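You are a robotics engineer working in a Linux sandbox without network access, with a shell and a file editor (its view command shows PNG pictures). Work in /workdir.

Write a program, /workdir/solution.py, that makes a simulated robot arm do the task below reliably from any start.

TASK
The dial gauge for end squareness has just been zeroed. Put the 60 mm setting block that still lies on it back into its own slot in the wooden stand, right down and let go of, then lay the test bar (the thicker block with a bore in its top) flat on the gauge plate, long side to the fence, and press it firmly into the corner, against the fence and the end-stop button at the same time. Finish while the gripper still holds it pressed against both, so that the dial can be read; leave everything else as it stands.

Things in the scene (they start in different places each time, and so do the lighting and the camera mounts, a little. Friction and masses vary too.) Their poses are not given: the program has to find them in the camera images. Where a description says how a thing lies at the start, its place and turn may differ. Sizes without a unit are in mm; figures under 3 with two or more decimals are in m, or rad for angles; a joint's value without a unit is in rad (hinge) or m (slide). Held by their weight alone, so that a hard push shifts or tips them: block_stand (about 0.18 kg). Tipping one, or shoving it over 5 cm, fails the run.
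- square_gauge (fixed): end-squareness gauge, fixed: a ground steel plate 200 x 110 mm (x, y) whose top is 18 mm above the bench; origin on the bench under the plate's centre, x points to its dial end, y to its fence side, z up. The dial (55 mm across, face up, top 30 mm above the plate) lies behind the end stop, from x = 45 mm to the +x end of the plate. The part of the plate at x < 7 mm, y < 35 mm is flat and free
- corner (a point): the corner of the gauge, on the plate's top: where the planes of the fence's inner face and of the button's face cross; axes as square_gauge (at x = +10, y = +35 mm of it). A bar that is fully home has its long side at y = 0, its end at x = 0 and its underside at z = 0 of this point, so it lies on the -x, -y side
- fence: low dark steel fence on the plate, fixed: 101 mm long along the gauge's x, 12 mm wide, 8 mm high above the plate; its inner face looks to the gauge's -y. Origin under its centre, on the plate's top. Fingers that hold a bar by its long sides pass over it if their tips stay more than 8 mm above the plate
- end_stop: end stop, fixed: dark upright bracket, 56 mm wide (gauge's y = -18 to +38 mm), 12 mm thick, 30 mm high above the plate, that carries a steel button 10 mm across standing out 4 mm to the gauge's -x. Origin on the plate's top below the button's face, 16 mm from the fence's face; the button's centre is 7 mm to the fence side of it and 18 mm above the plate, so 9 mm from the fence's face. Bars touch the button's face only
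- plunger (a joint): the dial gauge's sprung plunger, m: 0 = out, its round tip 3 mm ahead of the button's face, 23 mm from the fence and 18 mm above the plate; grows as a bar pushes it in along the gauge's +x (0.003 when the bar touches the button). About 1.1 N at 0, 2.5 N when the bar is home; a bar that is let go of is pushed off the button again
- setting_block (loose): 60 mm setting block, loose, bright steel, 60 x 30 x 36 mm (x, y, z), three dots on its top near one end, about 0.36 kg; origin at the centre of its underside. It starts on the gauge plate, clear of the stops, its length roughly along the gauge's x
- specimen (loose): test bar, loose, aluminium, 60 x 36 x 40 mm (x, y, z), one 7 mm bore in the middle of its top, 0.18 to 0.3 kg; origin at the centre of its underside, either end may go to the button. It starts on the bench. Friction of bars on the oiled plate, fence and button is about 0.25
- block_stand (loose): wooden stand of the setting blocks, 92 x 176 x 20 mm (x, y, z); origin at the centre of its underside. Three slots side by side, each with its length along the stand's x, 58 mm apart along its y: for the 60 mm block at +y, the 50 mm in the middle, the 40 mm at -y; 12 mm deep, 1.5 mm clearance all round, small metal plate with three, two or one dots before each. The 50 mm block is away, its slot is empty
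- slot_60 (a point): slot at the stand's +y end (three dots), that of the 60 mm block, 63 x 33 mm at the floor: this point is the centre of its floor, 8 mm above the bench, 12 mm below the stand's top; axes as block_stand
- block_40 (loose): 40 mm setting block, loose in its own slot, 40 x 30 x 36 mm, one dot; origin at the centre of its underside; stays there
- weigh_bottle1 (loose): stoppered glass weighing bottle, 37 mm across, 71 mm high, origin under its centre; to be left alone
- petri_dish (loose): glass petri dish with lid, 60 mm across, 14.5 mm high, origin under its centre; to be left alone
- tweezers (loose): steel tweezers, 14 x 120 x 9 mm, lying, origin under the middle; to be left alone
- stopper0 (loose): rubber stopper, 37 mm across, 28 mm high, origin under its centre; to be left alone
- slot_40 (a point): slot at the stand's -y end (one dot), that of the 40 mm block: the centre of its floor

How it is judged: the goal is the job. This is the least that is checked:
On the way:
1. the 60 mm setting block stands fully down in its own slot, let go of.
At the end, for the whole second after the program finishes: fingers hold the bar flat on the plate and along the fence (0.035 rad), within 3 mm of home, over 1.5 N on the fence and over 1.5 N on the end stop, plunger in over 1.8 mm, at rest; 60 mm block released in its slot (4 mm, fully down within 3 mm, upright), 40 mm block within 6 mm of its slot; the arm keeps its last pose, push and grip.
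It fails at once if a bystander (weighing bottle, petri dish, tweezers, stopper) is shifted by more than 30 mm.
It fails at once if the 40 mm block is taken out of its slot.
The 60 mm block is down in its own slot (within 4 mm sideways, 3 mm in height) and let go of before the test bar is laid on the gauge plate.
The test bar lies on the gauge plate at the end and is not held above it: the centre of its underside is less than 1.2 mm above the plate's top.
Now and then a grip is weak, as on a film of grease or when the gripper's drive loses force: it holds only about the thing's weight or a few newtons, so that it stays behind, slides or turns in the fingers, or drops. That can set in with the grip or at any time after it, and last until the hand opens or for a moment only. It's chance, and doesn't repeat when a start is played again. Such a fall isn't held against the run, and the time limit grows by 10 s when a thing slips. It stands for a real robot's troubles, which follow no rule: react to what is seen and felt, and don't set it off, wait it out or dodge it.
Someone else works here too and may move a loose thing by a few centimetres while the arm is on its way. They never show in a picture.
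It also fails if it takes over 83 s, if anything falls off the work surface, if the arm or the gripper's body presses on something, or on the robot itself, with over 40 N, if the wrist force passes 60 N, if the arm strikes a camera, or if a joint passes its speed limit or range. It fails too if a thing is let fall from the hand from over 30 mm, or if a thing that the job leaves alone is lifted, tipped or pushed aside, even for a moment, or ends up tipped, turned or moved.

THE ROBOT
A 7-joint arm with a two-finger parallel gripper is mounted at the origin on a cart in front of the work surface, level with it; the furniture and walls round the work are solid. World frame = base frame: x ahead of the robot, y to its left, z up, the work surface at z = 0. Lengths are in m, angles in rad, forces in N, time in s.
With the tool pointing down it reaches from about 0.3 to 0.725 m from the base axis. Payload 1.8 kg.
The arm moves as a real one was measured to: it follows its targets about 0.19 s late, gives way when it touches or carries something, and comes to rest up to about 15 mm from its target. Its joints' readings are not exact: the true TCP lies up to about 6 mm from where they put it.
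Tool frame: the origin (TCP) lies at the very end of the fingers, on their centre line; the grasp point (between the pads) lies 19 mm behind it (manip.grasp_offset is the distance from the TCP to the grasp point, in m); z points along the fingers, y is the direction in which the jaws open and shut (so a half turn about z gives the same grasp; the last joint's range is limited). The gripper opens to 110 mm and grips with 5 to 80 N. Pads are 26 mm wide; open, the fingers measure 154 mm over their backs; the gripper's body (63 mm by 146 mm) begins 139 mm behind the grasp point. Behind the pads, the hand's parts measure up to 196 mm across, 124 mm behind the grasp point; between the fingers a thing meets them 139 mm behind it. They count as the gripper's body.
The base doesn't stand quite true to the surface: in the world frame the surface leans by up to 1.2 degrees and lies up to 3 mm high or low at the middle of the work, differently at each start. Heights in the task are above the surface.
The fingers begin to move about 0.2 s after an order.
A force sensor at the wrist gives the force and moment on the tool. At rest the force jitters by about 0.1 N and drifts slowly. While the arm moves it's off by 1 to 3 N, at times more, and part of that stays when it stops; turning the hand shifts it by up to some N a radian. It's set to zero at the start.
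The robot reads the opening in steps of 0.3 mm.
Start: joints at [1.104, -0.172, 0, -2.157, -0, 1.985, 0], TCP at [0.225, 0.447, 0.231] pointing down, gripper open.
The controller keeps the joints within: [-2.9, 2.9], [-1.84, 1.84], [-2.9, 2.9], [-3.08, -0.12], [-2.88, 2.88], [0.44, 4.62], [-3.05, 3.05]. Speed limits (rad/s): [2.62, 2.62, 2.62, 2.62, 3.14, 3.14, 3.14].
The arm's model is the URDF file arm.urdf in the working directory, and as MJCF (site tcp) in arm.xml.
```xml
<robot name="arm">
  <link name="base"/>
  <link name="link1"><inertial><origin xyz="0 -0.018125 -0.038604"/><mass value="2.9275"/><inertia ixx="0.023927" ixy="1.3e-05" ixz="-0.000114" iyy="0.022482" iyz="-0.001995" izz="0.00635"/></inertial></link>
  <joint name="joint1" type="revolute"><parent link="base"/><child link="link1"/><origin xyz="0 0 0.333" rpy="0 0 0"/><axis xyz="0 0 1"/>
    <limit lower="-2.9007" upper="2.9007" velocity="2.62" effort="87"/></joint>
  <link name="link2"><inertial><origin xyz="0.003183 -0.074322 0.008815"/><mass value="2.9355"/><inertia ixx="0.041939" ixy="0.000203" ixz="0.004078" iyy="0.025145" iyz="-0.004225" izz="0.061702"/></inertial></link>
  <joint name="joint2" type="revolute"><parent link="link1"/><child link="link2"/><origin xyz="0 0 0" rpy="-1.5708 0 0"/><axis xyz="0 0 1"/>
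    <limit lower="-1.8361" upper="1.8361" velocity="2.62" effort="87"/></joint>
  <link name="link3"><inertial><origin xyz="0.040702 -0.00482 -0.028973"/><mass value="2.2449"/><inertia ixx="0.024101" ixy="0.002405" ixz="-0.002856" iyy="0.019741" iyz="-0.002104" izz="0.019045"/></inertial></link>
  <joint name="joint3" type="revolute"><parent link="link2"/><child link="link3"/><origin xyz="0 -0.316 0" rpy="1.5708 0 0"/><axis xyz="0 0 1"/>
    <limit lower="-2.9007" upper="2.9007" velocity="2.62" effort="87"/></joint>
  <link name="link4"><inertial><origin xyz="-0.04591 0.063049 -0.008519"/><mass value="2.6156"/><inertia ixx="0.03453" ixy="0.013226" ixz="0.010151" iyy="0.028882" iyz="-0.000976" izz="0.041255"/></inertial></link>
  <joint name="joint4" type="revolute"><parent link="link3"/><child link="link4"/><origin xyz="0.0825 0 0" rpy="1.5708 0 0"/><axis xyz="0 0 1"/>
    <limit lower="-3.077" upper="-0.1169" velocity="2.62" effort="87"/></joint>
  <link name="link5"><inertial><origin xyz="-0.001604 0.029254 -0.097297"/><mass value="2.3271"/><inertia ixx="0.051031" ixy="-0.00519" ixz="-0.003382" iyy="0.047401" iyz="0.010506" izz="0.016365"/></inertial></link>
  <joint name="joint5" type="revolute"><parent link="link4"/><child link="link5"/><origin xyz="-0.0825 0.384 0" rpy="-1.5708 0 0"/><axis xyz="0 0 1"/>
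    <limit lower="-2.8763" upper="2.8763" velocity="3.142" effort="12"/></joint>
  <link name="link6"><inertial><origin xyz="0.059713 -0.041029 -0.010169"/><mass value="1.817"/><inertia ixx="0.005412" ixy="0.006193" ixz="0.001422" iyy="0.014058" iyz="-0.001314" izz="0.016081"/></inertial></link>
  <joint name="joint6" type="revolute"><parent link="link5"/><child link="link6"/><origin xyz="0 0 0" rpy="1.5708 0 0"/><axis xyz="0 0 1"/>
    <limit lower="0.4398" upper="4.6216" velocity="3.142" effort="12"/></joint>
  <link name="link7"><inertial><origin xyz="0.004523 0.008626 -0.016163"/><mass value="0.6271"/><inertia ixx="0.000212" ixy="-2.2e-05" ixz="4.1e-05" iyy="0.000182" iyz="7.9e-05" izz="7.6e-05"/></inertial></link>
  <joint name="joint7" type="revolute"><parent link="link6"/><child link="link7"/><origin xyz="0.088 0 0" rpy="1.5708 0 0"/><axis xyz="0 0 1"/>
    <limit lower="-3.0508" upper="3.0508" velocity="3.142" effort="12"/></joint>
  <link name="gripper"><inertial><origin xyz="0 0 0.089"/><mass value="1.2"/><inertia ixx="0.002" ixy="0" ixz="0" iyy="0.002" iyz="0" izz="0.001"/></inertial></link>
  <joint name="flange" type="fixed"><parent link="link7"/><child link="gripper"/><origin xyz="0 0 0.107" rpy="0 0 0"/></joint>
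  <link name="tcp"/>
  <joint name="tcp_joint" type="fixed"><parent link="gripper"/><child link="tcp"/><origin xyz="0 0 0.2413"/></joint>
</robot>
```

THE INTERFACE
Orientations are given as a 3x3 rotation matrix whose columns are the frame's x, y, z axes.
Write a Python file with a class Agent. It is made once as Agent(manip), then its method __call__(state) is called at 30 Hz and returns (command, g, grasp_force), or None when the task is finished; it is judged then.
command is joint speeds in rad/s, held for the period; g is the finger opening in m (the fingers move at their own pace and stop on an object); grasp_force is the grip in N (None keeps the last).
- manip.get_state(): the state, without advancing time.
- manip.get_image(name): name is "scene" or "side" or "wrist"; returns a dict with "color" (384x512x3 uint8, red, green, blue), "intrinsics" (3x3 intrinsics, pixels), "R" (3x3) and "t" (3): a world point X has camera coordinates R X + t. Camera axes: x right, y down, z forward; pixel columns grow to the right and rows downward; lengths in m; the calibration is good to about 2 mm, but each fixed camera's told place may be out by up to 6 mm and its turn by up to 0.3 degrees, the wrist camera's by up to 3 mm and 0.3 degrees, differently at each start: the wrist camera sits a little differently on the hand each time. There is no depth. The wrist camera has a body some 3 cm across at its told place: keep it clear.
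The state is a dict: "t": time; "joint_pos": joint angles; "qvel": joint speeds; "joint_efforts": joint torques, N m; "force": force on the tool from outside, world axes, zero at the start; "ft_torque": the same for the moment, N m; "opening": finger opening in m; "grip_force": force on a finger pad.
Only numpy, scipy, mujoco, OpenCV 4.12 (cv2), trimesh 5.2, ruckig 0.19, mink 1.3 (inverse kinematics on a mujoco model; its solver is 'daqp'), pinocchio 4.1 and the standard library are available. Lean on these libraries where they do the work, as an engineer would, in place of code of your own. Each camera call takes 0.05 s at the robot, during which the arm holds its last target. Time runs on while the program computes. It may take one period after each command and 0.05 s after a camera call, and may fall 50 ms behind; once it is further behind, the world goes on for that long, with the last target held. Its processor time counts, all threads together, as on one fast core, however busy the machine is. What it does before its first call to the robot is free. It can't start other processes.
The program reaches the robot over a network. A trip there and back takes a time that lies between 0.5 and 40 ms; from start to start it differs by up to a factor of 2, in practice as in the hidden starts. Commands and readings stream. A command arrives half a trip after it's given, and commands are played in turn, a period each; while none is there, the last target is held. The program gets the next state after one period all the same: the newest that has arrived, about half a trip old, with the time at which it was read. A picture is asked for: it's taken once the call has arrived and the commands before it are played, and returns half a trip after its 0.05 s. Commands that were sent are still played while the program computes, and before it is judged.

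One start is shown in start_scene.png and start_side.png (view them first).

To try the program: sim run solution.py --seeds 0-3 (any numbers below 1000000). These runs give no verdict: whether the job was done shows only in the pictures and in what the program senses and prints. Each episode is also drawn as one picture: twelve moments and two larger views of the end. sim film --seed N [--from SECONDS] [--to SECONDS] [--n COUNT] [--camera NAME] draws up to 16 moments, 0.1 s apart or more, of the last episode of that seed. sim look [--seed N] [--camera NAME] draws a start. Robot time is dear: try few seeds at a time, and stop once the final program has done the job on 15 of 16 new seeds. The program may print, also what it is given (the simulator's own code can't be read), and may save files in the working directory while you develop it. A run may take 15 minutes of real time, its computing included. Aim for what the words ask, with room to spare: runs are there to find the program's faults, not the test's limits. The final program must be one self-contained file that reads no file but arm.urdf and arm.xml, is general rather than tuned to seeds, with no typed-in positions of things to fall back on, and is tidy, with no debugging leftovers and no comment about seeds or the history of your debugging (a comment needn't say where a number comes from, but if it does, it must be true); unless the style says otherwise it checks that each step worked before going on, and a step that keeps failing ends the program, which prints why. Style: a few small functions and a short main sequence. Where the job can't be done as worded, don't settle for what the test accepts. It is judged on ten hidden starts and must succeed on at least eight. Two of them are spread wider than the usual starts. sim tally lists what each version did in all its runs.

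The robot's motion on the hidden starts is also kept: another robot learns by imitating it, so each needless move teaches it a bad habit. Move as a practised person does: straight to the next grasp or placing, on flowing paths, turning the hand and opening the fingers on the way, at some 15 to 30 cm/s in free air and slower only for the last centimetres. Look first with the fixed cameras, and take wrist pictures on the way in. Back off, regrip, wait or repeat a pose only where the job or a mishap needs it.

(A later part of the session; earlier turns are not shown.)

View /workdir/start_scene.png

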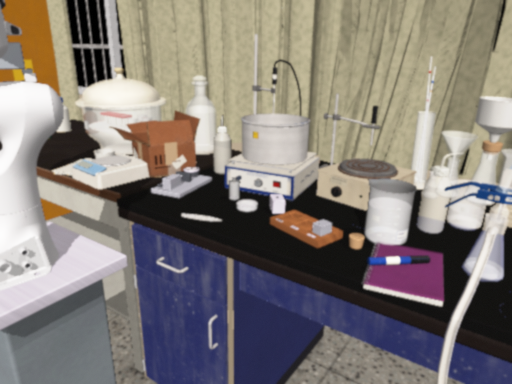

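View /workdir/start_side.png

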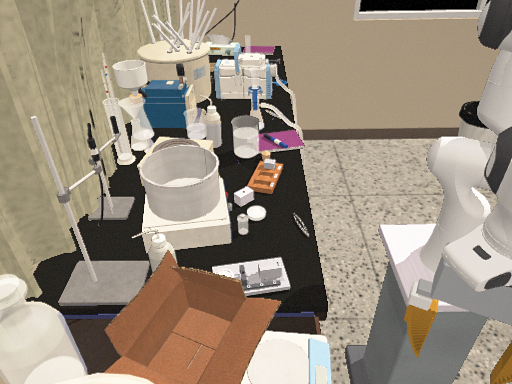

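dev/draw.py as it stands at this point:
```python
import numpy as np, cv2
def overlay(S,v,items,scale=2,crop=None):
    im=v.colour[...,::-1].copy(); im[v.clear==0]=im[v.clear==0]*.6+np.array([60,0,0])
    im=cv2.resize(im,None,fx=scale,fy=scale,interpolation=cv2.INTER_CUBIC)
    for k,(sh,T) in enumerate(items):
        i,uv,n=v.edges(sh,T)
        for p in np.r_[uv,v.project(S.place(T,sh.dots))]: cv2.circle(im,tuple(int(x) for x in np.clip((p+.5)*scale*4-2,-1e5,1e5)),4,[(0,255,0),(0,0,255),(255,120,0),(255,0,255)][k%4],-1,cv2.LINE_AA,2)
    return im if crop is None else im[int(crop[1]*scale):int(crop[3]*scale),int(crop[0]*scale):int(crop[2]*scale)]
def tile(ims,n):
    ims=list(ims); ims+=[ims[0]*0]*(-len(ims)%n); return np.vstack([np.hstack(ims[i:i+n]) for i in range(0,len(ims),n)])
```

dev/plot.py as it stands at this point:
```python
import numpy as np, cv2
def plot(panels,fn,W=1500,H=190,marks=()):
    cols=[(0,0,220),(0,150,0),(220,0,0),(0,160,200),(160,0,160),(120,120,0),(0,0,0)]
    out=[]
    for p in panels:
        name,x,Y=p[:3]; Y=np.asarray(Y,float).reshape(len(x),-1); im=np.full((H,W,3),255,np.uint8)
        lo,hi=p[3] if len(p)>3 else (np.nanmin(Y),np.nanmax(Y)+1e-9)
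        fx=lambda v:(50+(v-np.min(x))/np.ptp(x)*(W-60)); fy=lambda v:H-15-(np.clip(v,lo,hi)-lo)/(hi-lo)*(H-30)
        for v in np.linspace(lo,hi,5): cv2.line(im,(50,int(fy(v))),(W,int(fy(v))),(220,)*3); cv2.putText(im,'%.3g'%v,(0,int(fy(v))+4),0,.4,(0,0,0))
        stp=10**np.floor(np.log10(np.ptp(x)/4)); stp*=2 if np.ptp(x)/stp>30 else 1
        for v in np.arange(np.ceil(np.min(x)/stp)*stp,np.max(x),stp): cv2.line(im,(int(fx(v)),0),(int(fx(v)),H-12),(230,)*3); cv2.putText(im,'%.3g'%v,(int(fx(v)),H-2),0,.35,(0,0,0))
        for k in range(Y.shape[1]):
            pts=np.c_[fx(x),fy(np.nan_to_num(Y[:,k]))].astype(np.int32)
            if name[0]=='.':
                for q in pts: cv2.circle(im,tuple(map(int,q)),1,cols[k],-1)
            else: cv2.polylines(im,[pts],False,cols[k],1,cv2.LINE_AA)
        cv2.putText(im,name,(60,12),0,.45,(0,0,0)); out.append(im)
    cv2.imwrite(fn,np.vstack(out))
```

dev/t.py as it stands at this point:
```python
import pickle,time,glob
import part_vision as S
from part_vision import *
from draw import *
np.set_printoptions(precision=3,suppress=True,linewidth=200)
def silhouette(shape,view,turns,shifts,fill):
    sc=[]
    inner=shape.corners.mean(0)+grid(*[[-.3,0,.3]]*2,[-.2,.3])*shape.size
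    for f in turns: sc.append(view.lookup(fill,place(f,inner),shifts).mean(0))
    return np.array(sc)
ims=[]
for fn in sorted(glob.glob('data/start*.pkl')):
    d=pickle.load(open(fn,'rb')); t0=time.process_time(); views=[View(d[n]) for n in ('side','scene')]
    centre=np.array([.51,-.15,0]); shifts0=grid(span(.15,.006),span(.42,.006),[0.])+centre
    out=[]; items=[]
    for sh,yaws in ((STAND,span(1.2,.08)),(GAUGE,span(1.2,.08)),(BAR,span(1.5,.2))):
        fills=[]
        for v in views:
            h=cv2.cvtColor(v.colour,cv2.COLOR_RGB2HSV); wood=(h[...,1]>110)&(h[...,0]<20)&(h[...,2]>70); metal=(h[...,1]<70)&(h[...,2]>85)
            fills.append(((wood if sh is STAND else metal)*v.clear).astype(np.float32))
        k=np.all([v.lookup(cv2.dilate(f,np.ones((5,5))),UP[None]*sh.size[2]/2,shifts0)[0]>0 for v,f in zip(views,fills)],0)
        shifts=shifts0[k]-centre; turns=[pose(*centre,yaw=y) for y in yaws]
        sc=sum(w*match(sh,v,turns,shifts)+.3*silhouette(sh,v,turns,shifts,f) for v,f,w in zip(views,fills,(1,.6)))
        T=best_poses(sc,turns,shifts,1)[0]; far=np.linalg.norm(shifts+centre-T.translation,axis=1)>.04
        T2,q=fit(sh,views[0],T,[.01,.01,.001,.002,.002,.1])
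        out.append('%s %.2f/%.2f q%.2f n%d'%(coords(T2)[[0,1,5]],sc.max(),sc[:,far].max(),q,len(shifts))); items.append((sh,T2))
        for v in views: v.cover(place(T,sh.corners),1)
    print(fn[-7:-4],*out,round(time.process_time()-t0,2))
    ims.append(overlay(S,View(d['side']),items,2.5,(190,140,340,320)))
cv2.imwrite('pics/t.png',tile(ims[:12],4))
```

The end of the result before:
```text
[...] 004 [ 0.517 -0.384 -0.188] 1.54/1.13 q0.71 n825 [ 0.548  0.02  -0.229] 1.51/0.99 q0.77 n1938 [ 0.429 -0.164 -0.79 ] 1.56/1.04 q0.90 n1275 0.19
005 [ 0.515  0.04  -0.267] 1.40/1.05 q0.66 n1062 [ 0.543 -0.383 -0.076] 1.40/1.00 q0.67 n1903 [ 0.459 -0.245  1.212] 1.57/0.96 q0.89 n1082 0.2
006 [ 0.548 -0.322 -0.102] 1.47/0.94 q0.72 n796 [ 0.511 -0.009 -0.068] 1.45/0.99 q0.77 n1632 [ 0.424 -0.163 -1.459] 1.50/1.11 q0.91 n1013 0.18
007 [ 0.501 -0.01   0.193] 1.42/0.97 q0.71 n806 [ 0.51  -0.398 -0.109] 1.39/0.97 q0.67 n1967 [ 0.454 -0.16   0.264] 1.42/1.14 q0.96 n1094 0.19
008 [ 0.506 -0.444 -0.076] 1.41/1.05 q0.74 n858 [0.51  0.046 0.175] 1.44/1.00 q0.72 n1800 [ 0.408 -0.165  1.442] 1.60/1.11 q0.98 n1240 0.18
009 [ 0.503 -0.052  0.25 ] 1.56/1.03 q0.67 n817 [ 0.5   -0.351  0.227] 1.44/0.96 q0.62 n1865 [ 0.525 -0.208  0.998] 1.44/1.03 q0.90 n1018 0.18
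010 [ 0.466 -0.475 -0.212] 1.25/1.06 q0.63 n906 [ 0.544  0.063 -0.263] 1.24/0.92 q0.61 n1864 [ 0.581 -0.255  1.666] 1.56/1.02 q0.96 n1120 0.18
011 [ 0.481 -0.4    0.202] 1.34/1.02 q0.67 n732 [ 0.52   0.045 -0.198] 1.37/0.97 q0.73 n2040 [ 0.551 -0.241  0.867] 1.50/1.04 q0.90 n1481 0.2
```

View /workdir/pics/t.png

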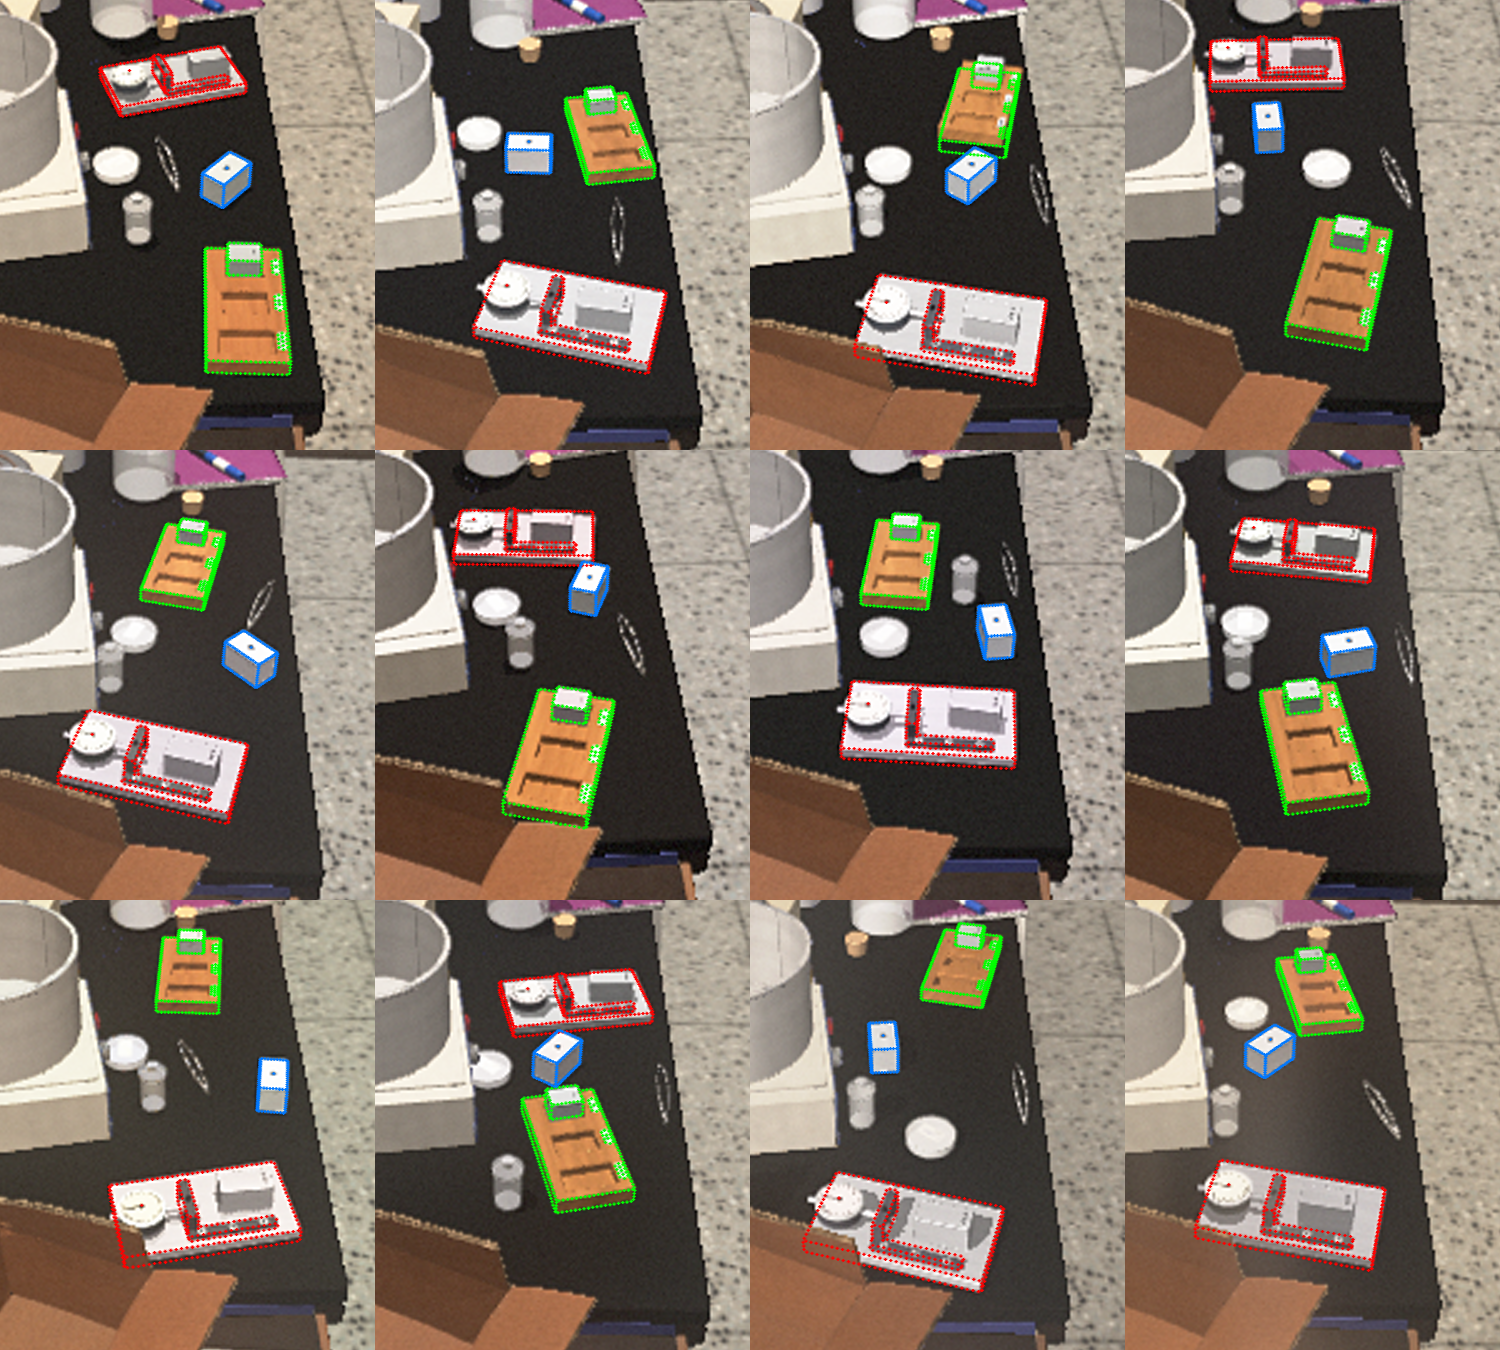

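```bash
cd /workdir; cat >> dev/part_vision.py <<'E'


WORK_AREA = grid(np.arange(0.36, 0.66, 0.006), np.arange(-0.57, 0.27, 0.006), [0.0])


def material(view, wooden):
    """Mask of the uncovered pixels that look like wood, or else like bright metal."""
    hue, saturation, value = cv2.split(cv2.cvtColor(view.colour, cv2.COLOR_RGB2HSV))
    looks = (saturation > 100) & (hue < 22) if wooden else saturation < 70
    return cv2.dilate((looks & (value > 65)) * view.clear, np.ones((5, 5)))


def spot(shape, views, yaws, wooden=False):
    """Rough pose of a thing anywhere on the bench, from the fixed cameras; the first view is the sharper."""
    inside = shape.corners.mean(0) + grid([-0.25, 0, 0.25], [-0.25, 0, 0.25], [0.25]) * shape.size.min()
    filled = np.min([view.lookup(material(view, wooden), inside, WORK_AREA).mean(0) for view in views], 0) > 0.7
    if not filled.any():
        return None, 0.0
    centre = WORK_AREA[filled].mean(0)
    turns, shifts = [pose(*centre, yaw=yaw) for yaw in yaws], WORK_AREA[filled] - centre
    slack, results = [0.01, 0.01, 0.001, 0.002, 0.002, 0.1], []
    for guess in best_poses(match(shape, views[0], turns, shifts), turns, shifts, 6):
        frame, support = fit(shape, views[0], guess, slack)
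        results.append((frame, (2 * support + fit(shape, views[1], frame, slack)[1]) / 3))
    return max(results, key=lambda result: result[1])
E
cat > dev/part_job.py <<'E'


# ---------------------------------------------------------------- arm

FLIP = pose(roll=np.pi)                 # tool frame to hand frame: z up, x towards the wrist camera
STEERED = [0, 1, 3, 4, 5, 6]            # joint 3 stays put
LAG = 0.085                             # delay that is left once the damping is fed forward
# The arm's own servo (a joint spring and one at the flange) and its friction, fitted to its torque readings.
JOINT_SPRING, FLANGE_SPRING = np.diag([40, 30, 50, 25, 35, 25, 10]), np.repeat([400, 15], 3)
JOINT_DAMPER, FLANGE_DAMPER = np.diag([4, 6, 5, 5, 3, 2, 1]), np.repeat([37, 2], 3)
FRICTION = np.array([0.57, 1.12, 0, 0.92, 0.6, 0.62, 0.4])
BIAS = np.array([-0.28, -0.5, 0, 0.47, 0, 0.03, 0])


def duration(change):
    """Time that a stroke of this size takes."""
    distance = np.linalg.norm(change[:3])
    return max(0.25 + 1.2 * np.sqrt(distance) + 2.9 * distance, 0.3 + 0.8 * abs(change[3:]).max())


class Arm:
    """Makes the hand follow a sum of strokes in x, y, z, roll, pitch and yaw."""

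    def __init__(self, state):
        self.model = pin.buildModelFromUrdf("arm.urdf")
        self.data = self.model.createData()
        self.sense(state)
        self.joints = self.target = state["joint_pos"].copy()
        self.goal, self.strokes = coords(self.hand), []
        self.trim, self.sliding = np.zeros(7), np.zeros(7)
        self.push = np.zeros(3)         # force that the hand is to exert
        self.yielding = False           # leave the hand's place to the push, and steer only its turn
        self.opening = state["opening"]

    def sense(self, state):
        self.state, self.now, self.hand = state, state["t"], self.forward(state["joint_pos"])

    def forward(self, joints):
        pin.framesForwardKinematics(self.model, self.data, joints)
        return self.data.oMf[self.model.getFrameId("tcp")] * FLIP

    def jacobian(self, joints, frame="tcp"):
        return pin.computeFrameJacobian(self.model, self.data, joints, self.model.getFrameId(frame),
                                        pin.LOCAL_WORLD_ALIGNED)

    def correction(self, joints, wanted, mask=1.0):
        """Joint change that takes the hand to the wanted coordinates."""
        hand = self.forward(joints)
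        error = np.r_[wanted[:3] - hand.translation, pin.log3(pose(*wanted).rotation @ hand.rotation.T)]
        return np.insert(np.linalg.solve(self.jacobian(joints)[:, STEERED], error * mask), 2, 0)

    def reference(self, time):
        wanted = self.goal.copy()
        for start, length, change in self.strokes:
            u = min(max((time - start) / length, 0), 1)
            wanted -= change * (1 - u**3 * (10 - 15 * u + 6 * u * u))
        return wanted

    def stroke(self, change, length, delay=0.0):
        self.strokes = [s for s in self.strokes if s[0] + s[1] > self.now - 1]
        self.strokes.append((self.now + delay, length, change))
        self.goal = self.goal + change

    def time_left(self):
        return max([start + length - self.now for start, length, _ in self.strokes], default=0.0)

    def move(self, goal, length=0.0):
        """Blend a move to the goal into whatever is under way."""
        change = goal - self.goal
        self.stroke(change, length or duration(change))

    def travel(self, goal, height):
        """Up to the height, across and down to the goal in one arc; a short way is not worth the climb."""
        across, vertical = goal - self.goal, np.eye(6)[2]
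        across[2] = 0
        top = max(goal[2], self.goal[2], height if np.linalg.norm(across[:2]) > 0.05 else 0)
        rise, fall = (top - self.goal[2]) * vertical, (goal[2] - top) * vertical
        start = 0.3 * duration(rise) if rise[2] > 5 * MM else 0.0
        self.stroke(rise, duration(rise))
        self.stroke(across, duration(across), start)
        self.stroke(fall, max(duration(fall), 0.4 * duration(across)), start + 0.65 * duration(across))

    def halt(self, length=0.3):
        """Drop all strokes and brake smoothly."""
        here = self.reference(self.now)
        change = (self.reference(self.now + DT) - self.reference(self.now - DT)) / (2 * DT) * 2 * length / 1.875
        self.goal, self.strokes = here + change / 2, [(self.now - length, 2 * length, change)]

    def command(self):
        """Joint speeds that put the servo's target where it yields the torques which the motion needs."""
        path = []
        for ahead in range(3):
            wanted, joints = self.reference(self.now + ahead * DT), self.joints
            for _ in range(2):
                joints = joints + self.correction(joints, wanted)
            path.append(joints)
        before, self.joints, after = path
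        if (self.joints < self.model.lowerPositionLimit + 0.03).any() or \
                (self.joints > self.model.upperPositionLimit - 0.03).any():
            raise Failure("the move would take a joint to the end of its range")
        speed, acceleration = (after - before) / (2 * DT), (after - 2 * self.joints + before) / DT**2
        error = self.correction(self.state["joint_pos"], self.reference(self.now - LAG),
                                np.repeat([not self.yielding, True], 3))
        flange = self.jacobian(self.joints, "gripper")
        spring = JOINT_SPRING + flange.T * FLANGE_SPRING @ flange
        damper = JOINT_DAMPER + flange.T * FLANGE_DAMPER @ flange
        self.trim += 1.8 * DT * spring @ np.clip(error, -0.006, 0.006) / (1 + speed @ speed / 0.15**2)
        self.sliding += 0.6 * (np.tanh((speed + 6 * error) / 0.006) - self.sliding)
        torque = (pin.crba(self.model, self.data, self.joints) @ acceleration + damper @ speed + BIAS + self.trim
                  + 0.8 * FRICTION * self.sliding + self.jacobian(self.joints)[:3].T @ self.push)
        target = self.joints + np.linalg.solve(spring, torque) + 0.35 * error
        speeds = (target - self.target) / DT
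        speeds /= max(abs(speeds).max() / 1.8, 1)
        self.target = self.target + speeds * DT
        return speeds


# ---------------------------------------------------------------- the job

GRIP_FORCE = 60.0
TIP_HEIGHT = 18.5 * MM                  # finger tips above a held thing's underside: clear of fence and stand
CLEAR_HEIGHT = 90 * MM                  # passes over the weighing bottle
SLOT = pose(0, 58 * MM, 8 * MM)         # in the stand
HOME = pose(-20 * MM, 17 * MM, 18 * MM)     # the bar in the gauge's corner
LANDING = pose(-7 * MM, -3.5 * MM) * HOME   # clear of plunger and fence
PRESS = np.array([12.0, 10.0, -6.0])    # on end stop, fence and plate
HALF_TURN = pose(yaw=np.pi)
FINGER = np.array([(x, y, z) for y, z in [(0, 0), (4, 0), (24, 38), (46, 87), (50, 175), (0, 175)]
                   for x in (-14, 14)]) * MM


@dataclass
class Thing:
    name: str
    shape: Shape
    pose: pin.SE3
    yaws: np.ndarray                    # turns from the last known pose that a search tries
    needs: float                        # least support for a sighting
    weight: float = 0.0


def forwards(*hands):
    """Coordinates of that one of some equivalent hand poses which has the camera away from the robot."""
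    return min(map(coords, hands), key=lambda c: abs(c[5]))


def raised(goal, height):
    return goal + height * np.eye(6)[2]


class Job:
    def __init__(self, manip, arm):
        self.manip, self.arm = manip, arm
        self.held = self.grip = None    # the thing in the hand, and its pose in the hand frame

    def run(self):
        self.survey()
        yield from self.persist(self.shelve_block, self.block)
        yield from self.persist(self.seat_bar, self.bar)

    def persist(self, step, thing):
        for _ in range(4):
            try:
                return (yield from step())
            except Mishap as mishap:
                print(f"{self.arm.now:.1f} s: {mishap}")
                yield from self.recover(thing)
        raise Failure(f"four tries with the {thing.name} went wrong")

    def shelve_block(self):
        yield from self.pick(self.block, self.stand)
        yield from self.insert()
        yield from self.release()
        view = self.picture()
        seen = self.sight(self.stand, view) and self.sight(self.block, view)
        offset = (self.stand.pose * SLOT).actInv(self.block.pose).translation
        if not seen or abs(offset).max() > 4 * MM:
            raise Mishap("the setting block is not seen down in its slot")

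    def seat_bar(self):
        yield from self.pick(self.bar, self.gauge)
        yield from self.approach(self.gauge, lambda: self.hand_for(self.gauge.pose * LANDING), 16 * MM)
        unloaded = self.arm.state["force"]
        if (yield from self.set_down(self.hand_for(self.gauge.pose * LANDING))) > 5 * MM:
            raise Mishap("the test bar came down on something")
        yield from self.press(unloaded)

    # Seeing

    def shoot(self, camera):
        shot = self.manip.get_image(camera)
        self.arm.sense(self.manip.get_state())
        return shot

    def survey(self):
        """Find the things roughly with the fixed cameras, and learn how the wrist camera is mounted."""
        views, shot = [View(self.shoot(name)) for name in ("side", "scene")], self.shoot("wrist")
        self.mount = pin.SE3(shot["R"], shot["t"]) * self.arm.hand
        self.stand = Thing("stand", STAND, None, span(0.3, 0.05), 0.45)
        self.gauge = Thing("gauge", GAUGE, None, span(0.05, 0.05), 0.45)
        self.bar = Thing("test bar", BAR, None, span(0.6, 0.12), 0.5, weight=2.4)
        for thing, yaws in (self.stand, span(1.2, 0.08)), (self.gauge, span(1.2, 0.08)), (self.bar, span(1.5, 0.2)):
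            thing.pose, support = spot(thing.shape, views, yaws, wooden=thing is self.stand)
            if support < 0.35:
                raise Failure(f"the fixed cameras do not show the {thing.name}")
            for view in views:
                view.cover(place(thing.pose, thing.shape.corners), 1)
        self.block = Thing("setting block", BLOCK, self.gauge.pose * pose(-45 * MM, 0, 18 * MM),
                           np.r_[span(0.5, 0.1), np.pi + span(0.5, 0.1)], 0.4, weight=3.5)

    def picture(self):
        """A wrist view with the hand covered up; it also brings the pose of a held thing up to date."""
        shot = self.shoot("wrist")
        view, hand = View(shot), pin.SE3(shot["R"], shot["t"]).actInv(self.mount)
        for side in (1, -1):
            view.cover(place(hand, (FINGER + [0, self.arm.state["opening"] / 2, 0]) * [1, side, 1]), 5)
        if self.held:
            self.check_grip(view, hand)
            view.cover(place(self.held.pose, self.held.shape.corners), 5)
        return view

    def check_grip(self, view, hand):
        thing = self.held
        turns = [hand * pose(pitch=pitch) * self.grip for pitch in span(0.6, 0.12)]
        shifts = grid(span(0.016, 0.002), span(0.002, 0.002), np.arange(-0.015, 0.004, 0.003)) @ hand.rotation.T
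        slack = [0.005, 0.003, 0.002, 0.002, 0.03, 0.005]
        frame, support = find(thing.shape, view, turns, shifts, slack, [hand * self.grip])
        if support > thing.needs:
            self.grip = hand.actInv(frame)
        thing.pose = hand * self.grip

    def levelled(self, frame):
        """The pose made parallel to the surface, whose lean the gauge shows."""
        x, y, z, _, _, yaw = coords(self.gauge.pose.actInv(frame))
        return self.gauge.pose * pose(x, y, z, yaw=yaw)

    def sight(self, thing, view):
        """Update a thing's pose from a wrist view, though it may have been moved; False if it is not seen."""
        last = self.levelled(thing.pose)
        shifts = grid(span(0.054, 0.003), span(0.054, 0.003), [0]) @ last.rotation.T
        tilt = 0.005 if thing is self.gauge else 0.002
        frame, support = find(thing.shape, view, [last * pose(yaw=yaw) for yaw in thing.yaws], shifts,
                              [0.01, 0.01, 0.003, tilt, tilt, 0.1], [last])
        if support > thing.needs:
            thing.pose = frame
        return support > thing.needs

    def look(self, thing):
        view = self.picture()
        if thing is self.block:
            on_gauge = self.gauge.pose.actInv(thing.pose)
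            if self.sight(self.gauge, view) and np.linalg.norm(on_gauge.translation) < 0.12:
                thing.pose = self.gauge.pose * on_gauge
        return self.sight(thing, view)

    # Moving

    def tick(self):
        yield
        if self.held and self.arm.state["opening"] < self.held.shape.size[1] - 4 * MM:
            raise Mishap(f"the {self.held.name} slipped out of the fingers")

    def wait(self, seconds):
        end = self.arm.now + seconds
        while self.arm.now < end:
            yield from self.tick()

    def hand_for(self, frame):
        """Hand coordinates that put the held thing at the pose, either way round."""
        return forwards(frame * self.grip.inverse(), frame * HALF_TURN * self.grip.inverse())

    def approach(self, thing, aim, height):
        """Travel to `height` above aim(), which wrist pictures of the thing keep correcting."""
        arm, misses = self.arm, 0
        arm.travel(raised(aim(), height), CLEAR_HEIGHT + (TIP_HEIGHT if self.held else 0))
        while np.linalg.norm((coords(arm.hand) - arm.goal)[:2]) > 0.09:
            yield from self.tick()
        for _ in range(16):
            seen = self.look(thing)
            misses = 0 if seen else misses + 1
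            change = raised(aim(), height) - arm.goal
            if seen and arm.time_left() < 0.35 and abs(change[:3]).max() < 2 * MM and abs(change[5]) < 0.03:
                return arm.stroke(change, 0.3)
            if misses >= 3 and arm.time_left() <= 0:
                break
            if seen:
                arm.stroke(change, max(duration(change), arm.time_left() - 0.3))
            yield from self.wait(0.22)
        raise Mishap(f"no steady sight of the {thing.name}")

    def pick(self, thing, destination):
        arm, width = self.arm, thing.shape.size[1]
        # Far out, the hand leans back to keep its camera away from the apparatus at the back of the bench.
        lean = np.clip(3 * (max(thing.pose.translation[0], destination.pose.translation[0]) - 0.53), 0, 0.2)

        def aim():
            tips = self.levelled(thing.pose) * pose(z=TIP_HEIGHT)
            hand = forwards(tips, tips * HALF_TURN)
            return coords(pose(*hand) * pose(pitch=-lean * np.cos(hand[5])))

        arm.opening = width + 20 * MM
        yield from self.approach(thing, aim, thing.shape.size[2] - TIP_HEIGHT + 18 * MM)
        unloaded = arm.state["force"]
        arm.move(aim(), 0.7)
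        while arm.time_left() > 0.1:
            yield
            if arm.state["force"][2] - unloaded[2] > 6:
                raise Mishap(f"a finger came down on something at the {thing.name}")
        arm.opening, deadline = 0.0, arm.now + 1.0
        while arm.state["grip_force"] < 0.8 * GRIP_FORCE and arm.now < deadline:
            yield
        if abs(arm.state["opening"] - width) > 2.5 * MM:
            raise Mishap(f"the fingers did not close on the long sides of the {thing.name}")
        x, y, z, _, pitch, yaw = coords(arm.hand.actInv(thing.pose))
        self.held, self.grip = thing, pose(x, 0, z, 0, pitch, np.pi * round(yaw / np.pi))
        self.picture()
        arm.push = thing.weight * UP

    def set_down(self, goal):
        """Lower the held thing until it is felt to rest; return how far above the goal that was."""
        arm, deadline = self.arm, self.arm.now + 1.5
        while np.linalg.norm((coords(arm.hand) - goal)[:2]) > 0.8 * MM and arm.now < deadline:
            yield from self.tick()
        unloaded = arm.state["force"]
        arm.move(raised(goal, 1 * MM), 0.8)
        arm.stroke(raised(np.zeros(6), -10 * MM), 1.3, 0.45)
        while arm.state["force"][2] - unloaded[2] < 3.5:
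            if arm.time_left() < -0.5:
                raise Mishap(f"nothing is felt under the {self.held.name}")
            yield from self.tick()
        arm.halt(0.05)
        arm.stroke(raised(np.zeros(6), arm.hand.translation[2] - arm.goal[2]), 0.2)
        return arm.hand.translation[2] - goal[2]

    def insert(self):
        for _ in range(3):
            yield from self.approach(self.stand, lambda: self.hand_for(self.stand.pose * SLOT), 24 * MM)
            if (yield from self.set_down(self.hand_for(self.stand.pose * SLOT))) < 4 * MM:
                return
            print(f"{self.arm.now:.1f} s: the setting block caught on the rim of its slot")
        raise Mishap("the setting block does not go into its slot")

    def release(self):
        arm, deadline = self.arm, self.arm.now + 1.0
        if self.held:
            self.held.pose, self.held = arm.hand * self.grip, None
        arm.opening = arm.state["opening"] + 18 * MM
        arm.push, arm.yielding = np.zeros(3), False
        while arm.state["opening"] < arm.opening - 5 * MM and arm.now < deadline:
            yield

    def press(self, unloaded):
        """Slide the bar into the corner, and build up the push until both stops are felt to bear it."""
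        arm, axes, start, steady = self.arm, self.gauge.pose.rotation, self.arm.now, 0
        home = self.hand_for(self.gauge.pose * HOME)
        home[2] = arm.goal[2]
        arm.move(home, 0.7)
        arm.yielding = True
        while steady < 12:
            felt = (unloaded - arm.state["force"]) @ axes
            wanted = PRESS * np.minimum((arm.now - start) / 1.0 + np.array([0, 0, 0.5]), 1)
            arm.push = arm.push + 3 * DT * axes @ (wanted - felt)
            yield from self.tick()
            past = (arm.hand.translation - home[:3]) @ axes * np.sign(PRESS)
            if past.max() > 5 * MM or arm.now > start + 5:
                raise Mishap("the test bar does not bear the push")
            steady = steady + 1 if abs(felt - PRESS).max() < 2 else 0
        self.picture()
        print("home", coords((self.gauge.pose * HOME).actInv(self.bar.pose)) * 1e3, felt, past * 1e3)

    def recover(self, thing):
        self.arm.halt()
        yield from self.release()


class Agent:
    def __init__(self, manip):
        self.arm = Arm(manip.get_state())
        self.steps = Job(manip, self.arm).run()

    def __call__(self, state):
        self.arm.sense(state)
        try:
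            next(self.steps)
            return self.arm.command(), self.arm.opening, GRIP_FORCE
        except StopIteration:
            print("Done: the setting block is in its slot and the test bar is pressed home.")
        except Failure as failure:
            print(f"Stopped: {failure}.")
        return None
E
cat > dev/tail.py <<'E'


# ---- development logging
import pickle, time, os, traceback
np.set_printoptions(precision=2, suppress=True, linewidth=200)
LOG = dict(ticks=[], shots=[], finds=[])
_Agent, _shoot, _find = Agent, Job.shoot, find
def shoot(self, camera):
    s = _shoot(self, camera); LOG['shots'].append(dict(s, name=camera, time=self.arm.now, opening=self.arm.state['opening'], held=self.held and self.held.name)); return s
Job.shoot = shoot
def find(shape, view, turns, shifts, slack, hunch=(), **k):
    r = _find(shape, view, turns, shifts, slack, hunch, **k)
    name = [n for n in ('GAUGE', 'STAND', 'BLOCK', 'BAR') if globals()[n] is shape]
    LOG['finds'].append(dict(shot=len(LOG['shots']) - 1, name=name[0] if name else '?', T=r[0].homogeneous, support=r[1], clear=np.packbits(view.clear), hunch=[h.homogeneous for h in hunch], slack=slack)); return r
class Agent(_Agent):
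    def __call__(self, state):
        t0 = time.process_time()
        try: out = super().__call__(state)
        except Exception: traceback.print_exc(); print(traceback.format_exc()); out = None
        a = self.arm
        LOG['ticks'].append(dict(a.state, hand=coords(a.hand), ref=a.reference(a.now - LAG), target=a.target, push=a.push.copy(), cpu=time.process_time() - t0, g=a.opening, trim=a.trim.copy()))
        if out is None:
            key = '%05d' % (abs(LOG['shots'][0]['t'][0]) * 1e6 % 1e5)
            pickle.dump(LOG, open('/workdir/data/run_%s.pkl' % key, 'wb')); print('log', key)
        return out
E
cat > dev/show.py <<'E'
import sys,pickle
sys.path.insert(0,'/workdir')
import solution as S
from solution import *
from draw import *; from plot import plot
np.set_printoptions(precision=1,suppress=True,linewidth=200)
L=pickle.load(open('data/run_%s.pkl'%sys.argv[1],'rb')); T=L['ticks']; A=lambda k:np.array([x[k] for x in T]); t=A('t')
lo,hi=(float(sys.argv[2]),float(sys.argv[3])) if len(sys.argv)>3 else (0,99); m=(t>=lo)&(t<=hi); h=A('hand'); e=(h-A('ref'))*1e3
sp=np.linalg.norm(np.gradient(h[:,:3],t,axis=0),axis=1)
plot([(p[0],t[m],p[1][m],*p[2:]) for p in [('z, opening',np.c_[h[:,2],A('opening')],(0,.13)),('speed',sp),('pos err',e[:,:3],(-4,4)),('rot err',e[:,3:],(-20,20)),('force',A('force')),('torque',A('ft_torque')),('grip, cpu ms',np.c_[A('grip_force'),A('cpu')*1e3],(0,100))]],'pics/plot.png',H=170)
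ims=[]
for i,s in enumerate(L['shots']):
    F=[f for f in L['finds'] if f['shot']==i]
    if not F or not lo<=s['time']<=hi: continue
    v=View(s); v.clear=np.unpackbits(F[0]['clear']).reshape(384,512); hand=pin.SE3(s['R'],s['t']).actInv(pin.SE3(L['shots'][2]['R'],L['shots'][2]['t'])*pose(*h[0]))
    txt=[]
    for k,f in enumerate(F):
        X=pin.SE3(f['T']); inh=s['held'] and k==0
        txt.append('%s%s %s %.2f'%(f['name'],'(h)' if inh else '',coords(hand.actInv(X) if inh else X)*1e3,f['support']))
    print(i,'%.2f'%s['time'],'z%.0f'%(hand.translation[2]*1e3),*txt)
    im=overlay(S,v,[(getattr(S,f['name']),pin.SE3(f['T'])) for f in F if f['name']!='?'],1 if hi-lo>5 else 1.5,(60,0,460,320)); cv2.putText(im,'%d %.1f'%(i,s['time']),(3,14),0,.5,(0,255,255)); ims.append(im)
cv2.imwrite('pics/views.png',tile(ims[:30],5 if hi-lo>5 else 3))
E
cat > dev/go.sh <<'E'
cd /workdir; cat solution.py dev/tail.py > dev/logged.py; sim run dev/logged.py --seeds $1
E
cat dev/part_vision.py dev/part_job.py > solution.py; rm dev/part_*
cat > dev/surv.py <<'E'
import sys,pickle,time,glob
sys.path.insert(0,'/workdir')
import solution as S
from solution import *
from draw import *
np.set_printoptions(precision=3,suppress=True,linewidth=200)
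ims=[]
for fn in sorted(glob.glob(sys.argv[1])):
    d=pickle.load(open(fn,'rb'))
    if 'shots' in d: d={s['name']:s for s in d['shots'][:3]}
    t0=time.process_time(); views=[View(d[n]) for n in ('side','scene')]; out=[]; items=[]
    for sh,yaws in ((STAND,span(1.2,.08)),(GAUGE,span(1.2,.08)),(BAR,span(1.5,.2))):
        T,q=spot(sh,views,yaws,sh is STAND); out.append('%s q%.2f'%(coords(T)[[0,1,5]],q)); items.append((sh,T))
        for v in views: v.cover(place(T,sh.corners),1)
    for v in views: v.cover(place(T,sh.corners),3)
    print(fn[-9:-4],*out,'rival %.2f'%spot(BAR,views,yaws)[1],round(time.process_time()-t0,2))
    ims.append(overlay(S,View(d['side']),items,1.6,(190,140,340,320)))
cv2.imwrite('pics/t.png',tile(ims[:48],8))
E
OMP_NUM_THREADS=1 python3 dev/surv.py 'data/start*'; sh dev/go.sh 0
```

```text
rt000 [ 0.436  0.031 -0.054] q0.70 [ 0.505 -0.443  0.296] q0.70 [ 0.442 -0.19   0.852] q0.90 rival 0.51 0.25
rt001 [ 0.427 -0.307  0.135] q0.66 [ 0.492  0.027 -0.277] q0.64 [ 0.539 -0.258 -0.062] q0.87 rival 0.49 0.26
rt002 [ 0.449 -0.363 -0.264] q0.60 [ 0.512  0.058 -0.231] q0.59 [ 0.476 -0.185  0.845] q0.87 rival 0.55 0.26
rt003 [ 0.47  -0.    -0.205] q0.70 [ 0.562 -0.45   0.067] q0.67 [ 0.567 -0.278 -1.452] q0.92 rival 0.57 0.24
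rt004 [ 0.517 -0.384 -0.187] q0.71 [ 0.548  0.02  -0.229] q0.66 [ 0.429 -0.164 -0.79 ] q0.86 rival 0.53 0.27
rt005 [ 0.515  0.04  -0.265] q0.66 [ 0.543 -0.378 -0.095] q0.59 [ 0.459 -0.245  1.211] q0.87 rival 0.56 0.27
rt006 [ 0.548 -0.322 -0.101] q0.70 [ 0.511 -0.009 -0.068] q0.69 [ 0.424 -0.163 -1.46 ] q0.88 rival 0.50 0.27
rt007 [ 0.501 -0.01   0.193] q0.66 [ 0.51  -0.398 -0.097] q0.56 [ 0.454 -0.16   0.264] q0.91 rival 0.60 0.27
rt008 [ 0.506 -0.444 -0.076] q0.65 [0.51  0.046 0.174] q0.62 [ 0.408 -0.165  1.442] q0.89 rival 0.46 0.27
rt009 [ 0.503 -0.052  0.251] q0.67 [ 0.499 -0.346  0.188] q0.62 [ 0.525 -0.208  0.998] q0.84 rival 0.46 0.26
rt010 [ 0.466 -0.476 -0.212] q0.55 [ 0.544  0.063 -0.263] q0.59 [ 0.581 -0.255 -1.481] q0.82 rival 0.41 0.28
rt011 [ 0.481 -0.4    0.202] q0.66 [ 0.52   0.045 -0.198] q0.62 [ 0.551 -0.241  0.867] q0.87 rival 0.50 0.29
seed 0: ran (29.89 s, 0.85 s of it while the program computed)
  peaks (forces smoothed over 0.04 s; joint_speed as a share of its limit): {'wrist_N': 14.1, 'joint_speed': 0.55}
  printed:
    14.3 s: the test bar does not bear the push
    15.5 s: no steady sight of the test bar
    21.3 s: the test bar does not bear the push
    home [   7.29    1.45    9.17    1.25 -345.      5.07] [11.45  9.52 -5.76] [-5.05  1.97 -1.31]
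    Done: the setting block is in its slot and the test bar is pressed home.
    log 33057
seed 0 drawn, picture: /workdir/pics/film_14_0.png
1 run
```

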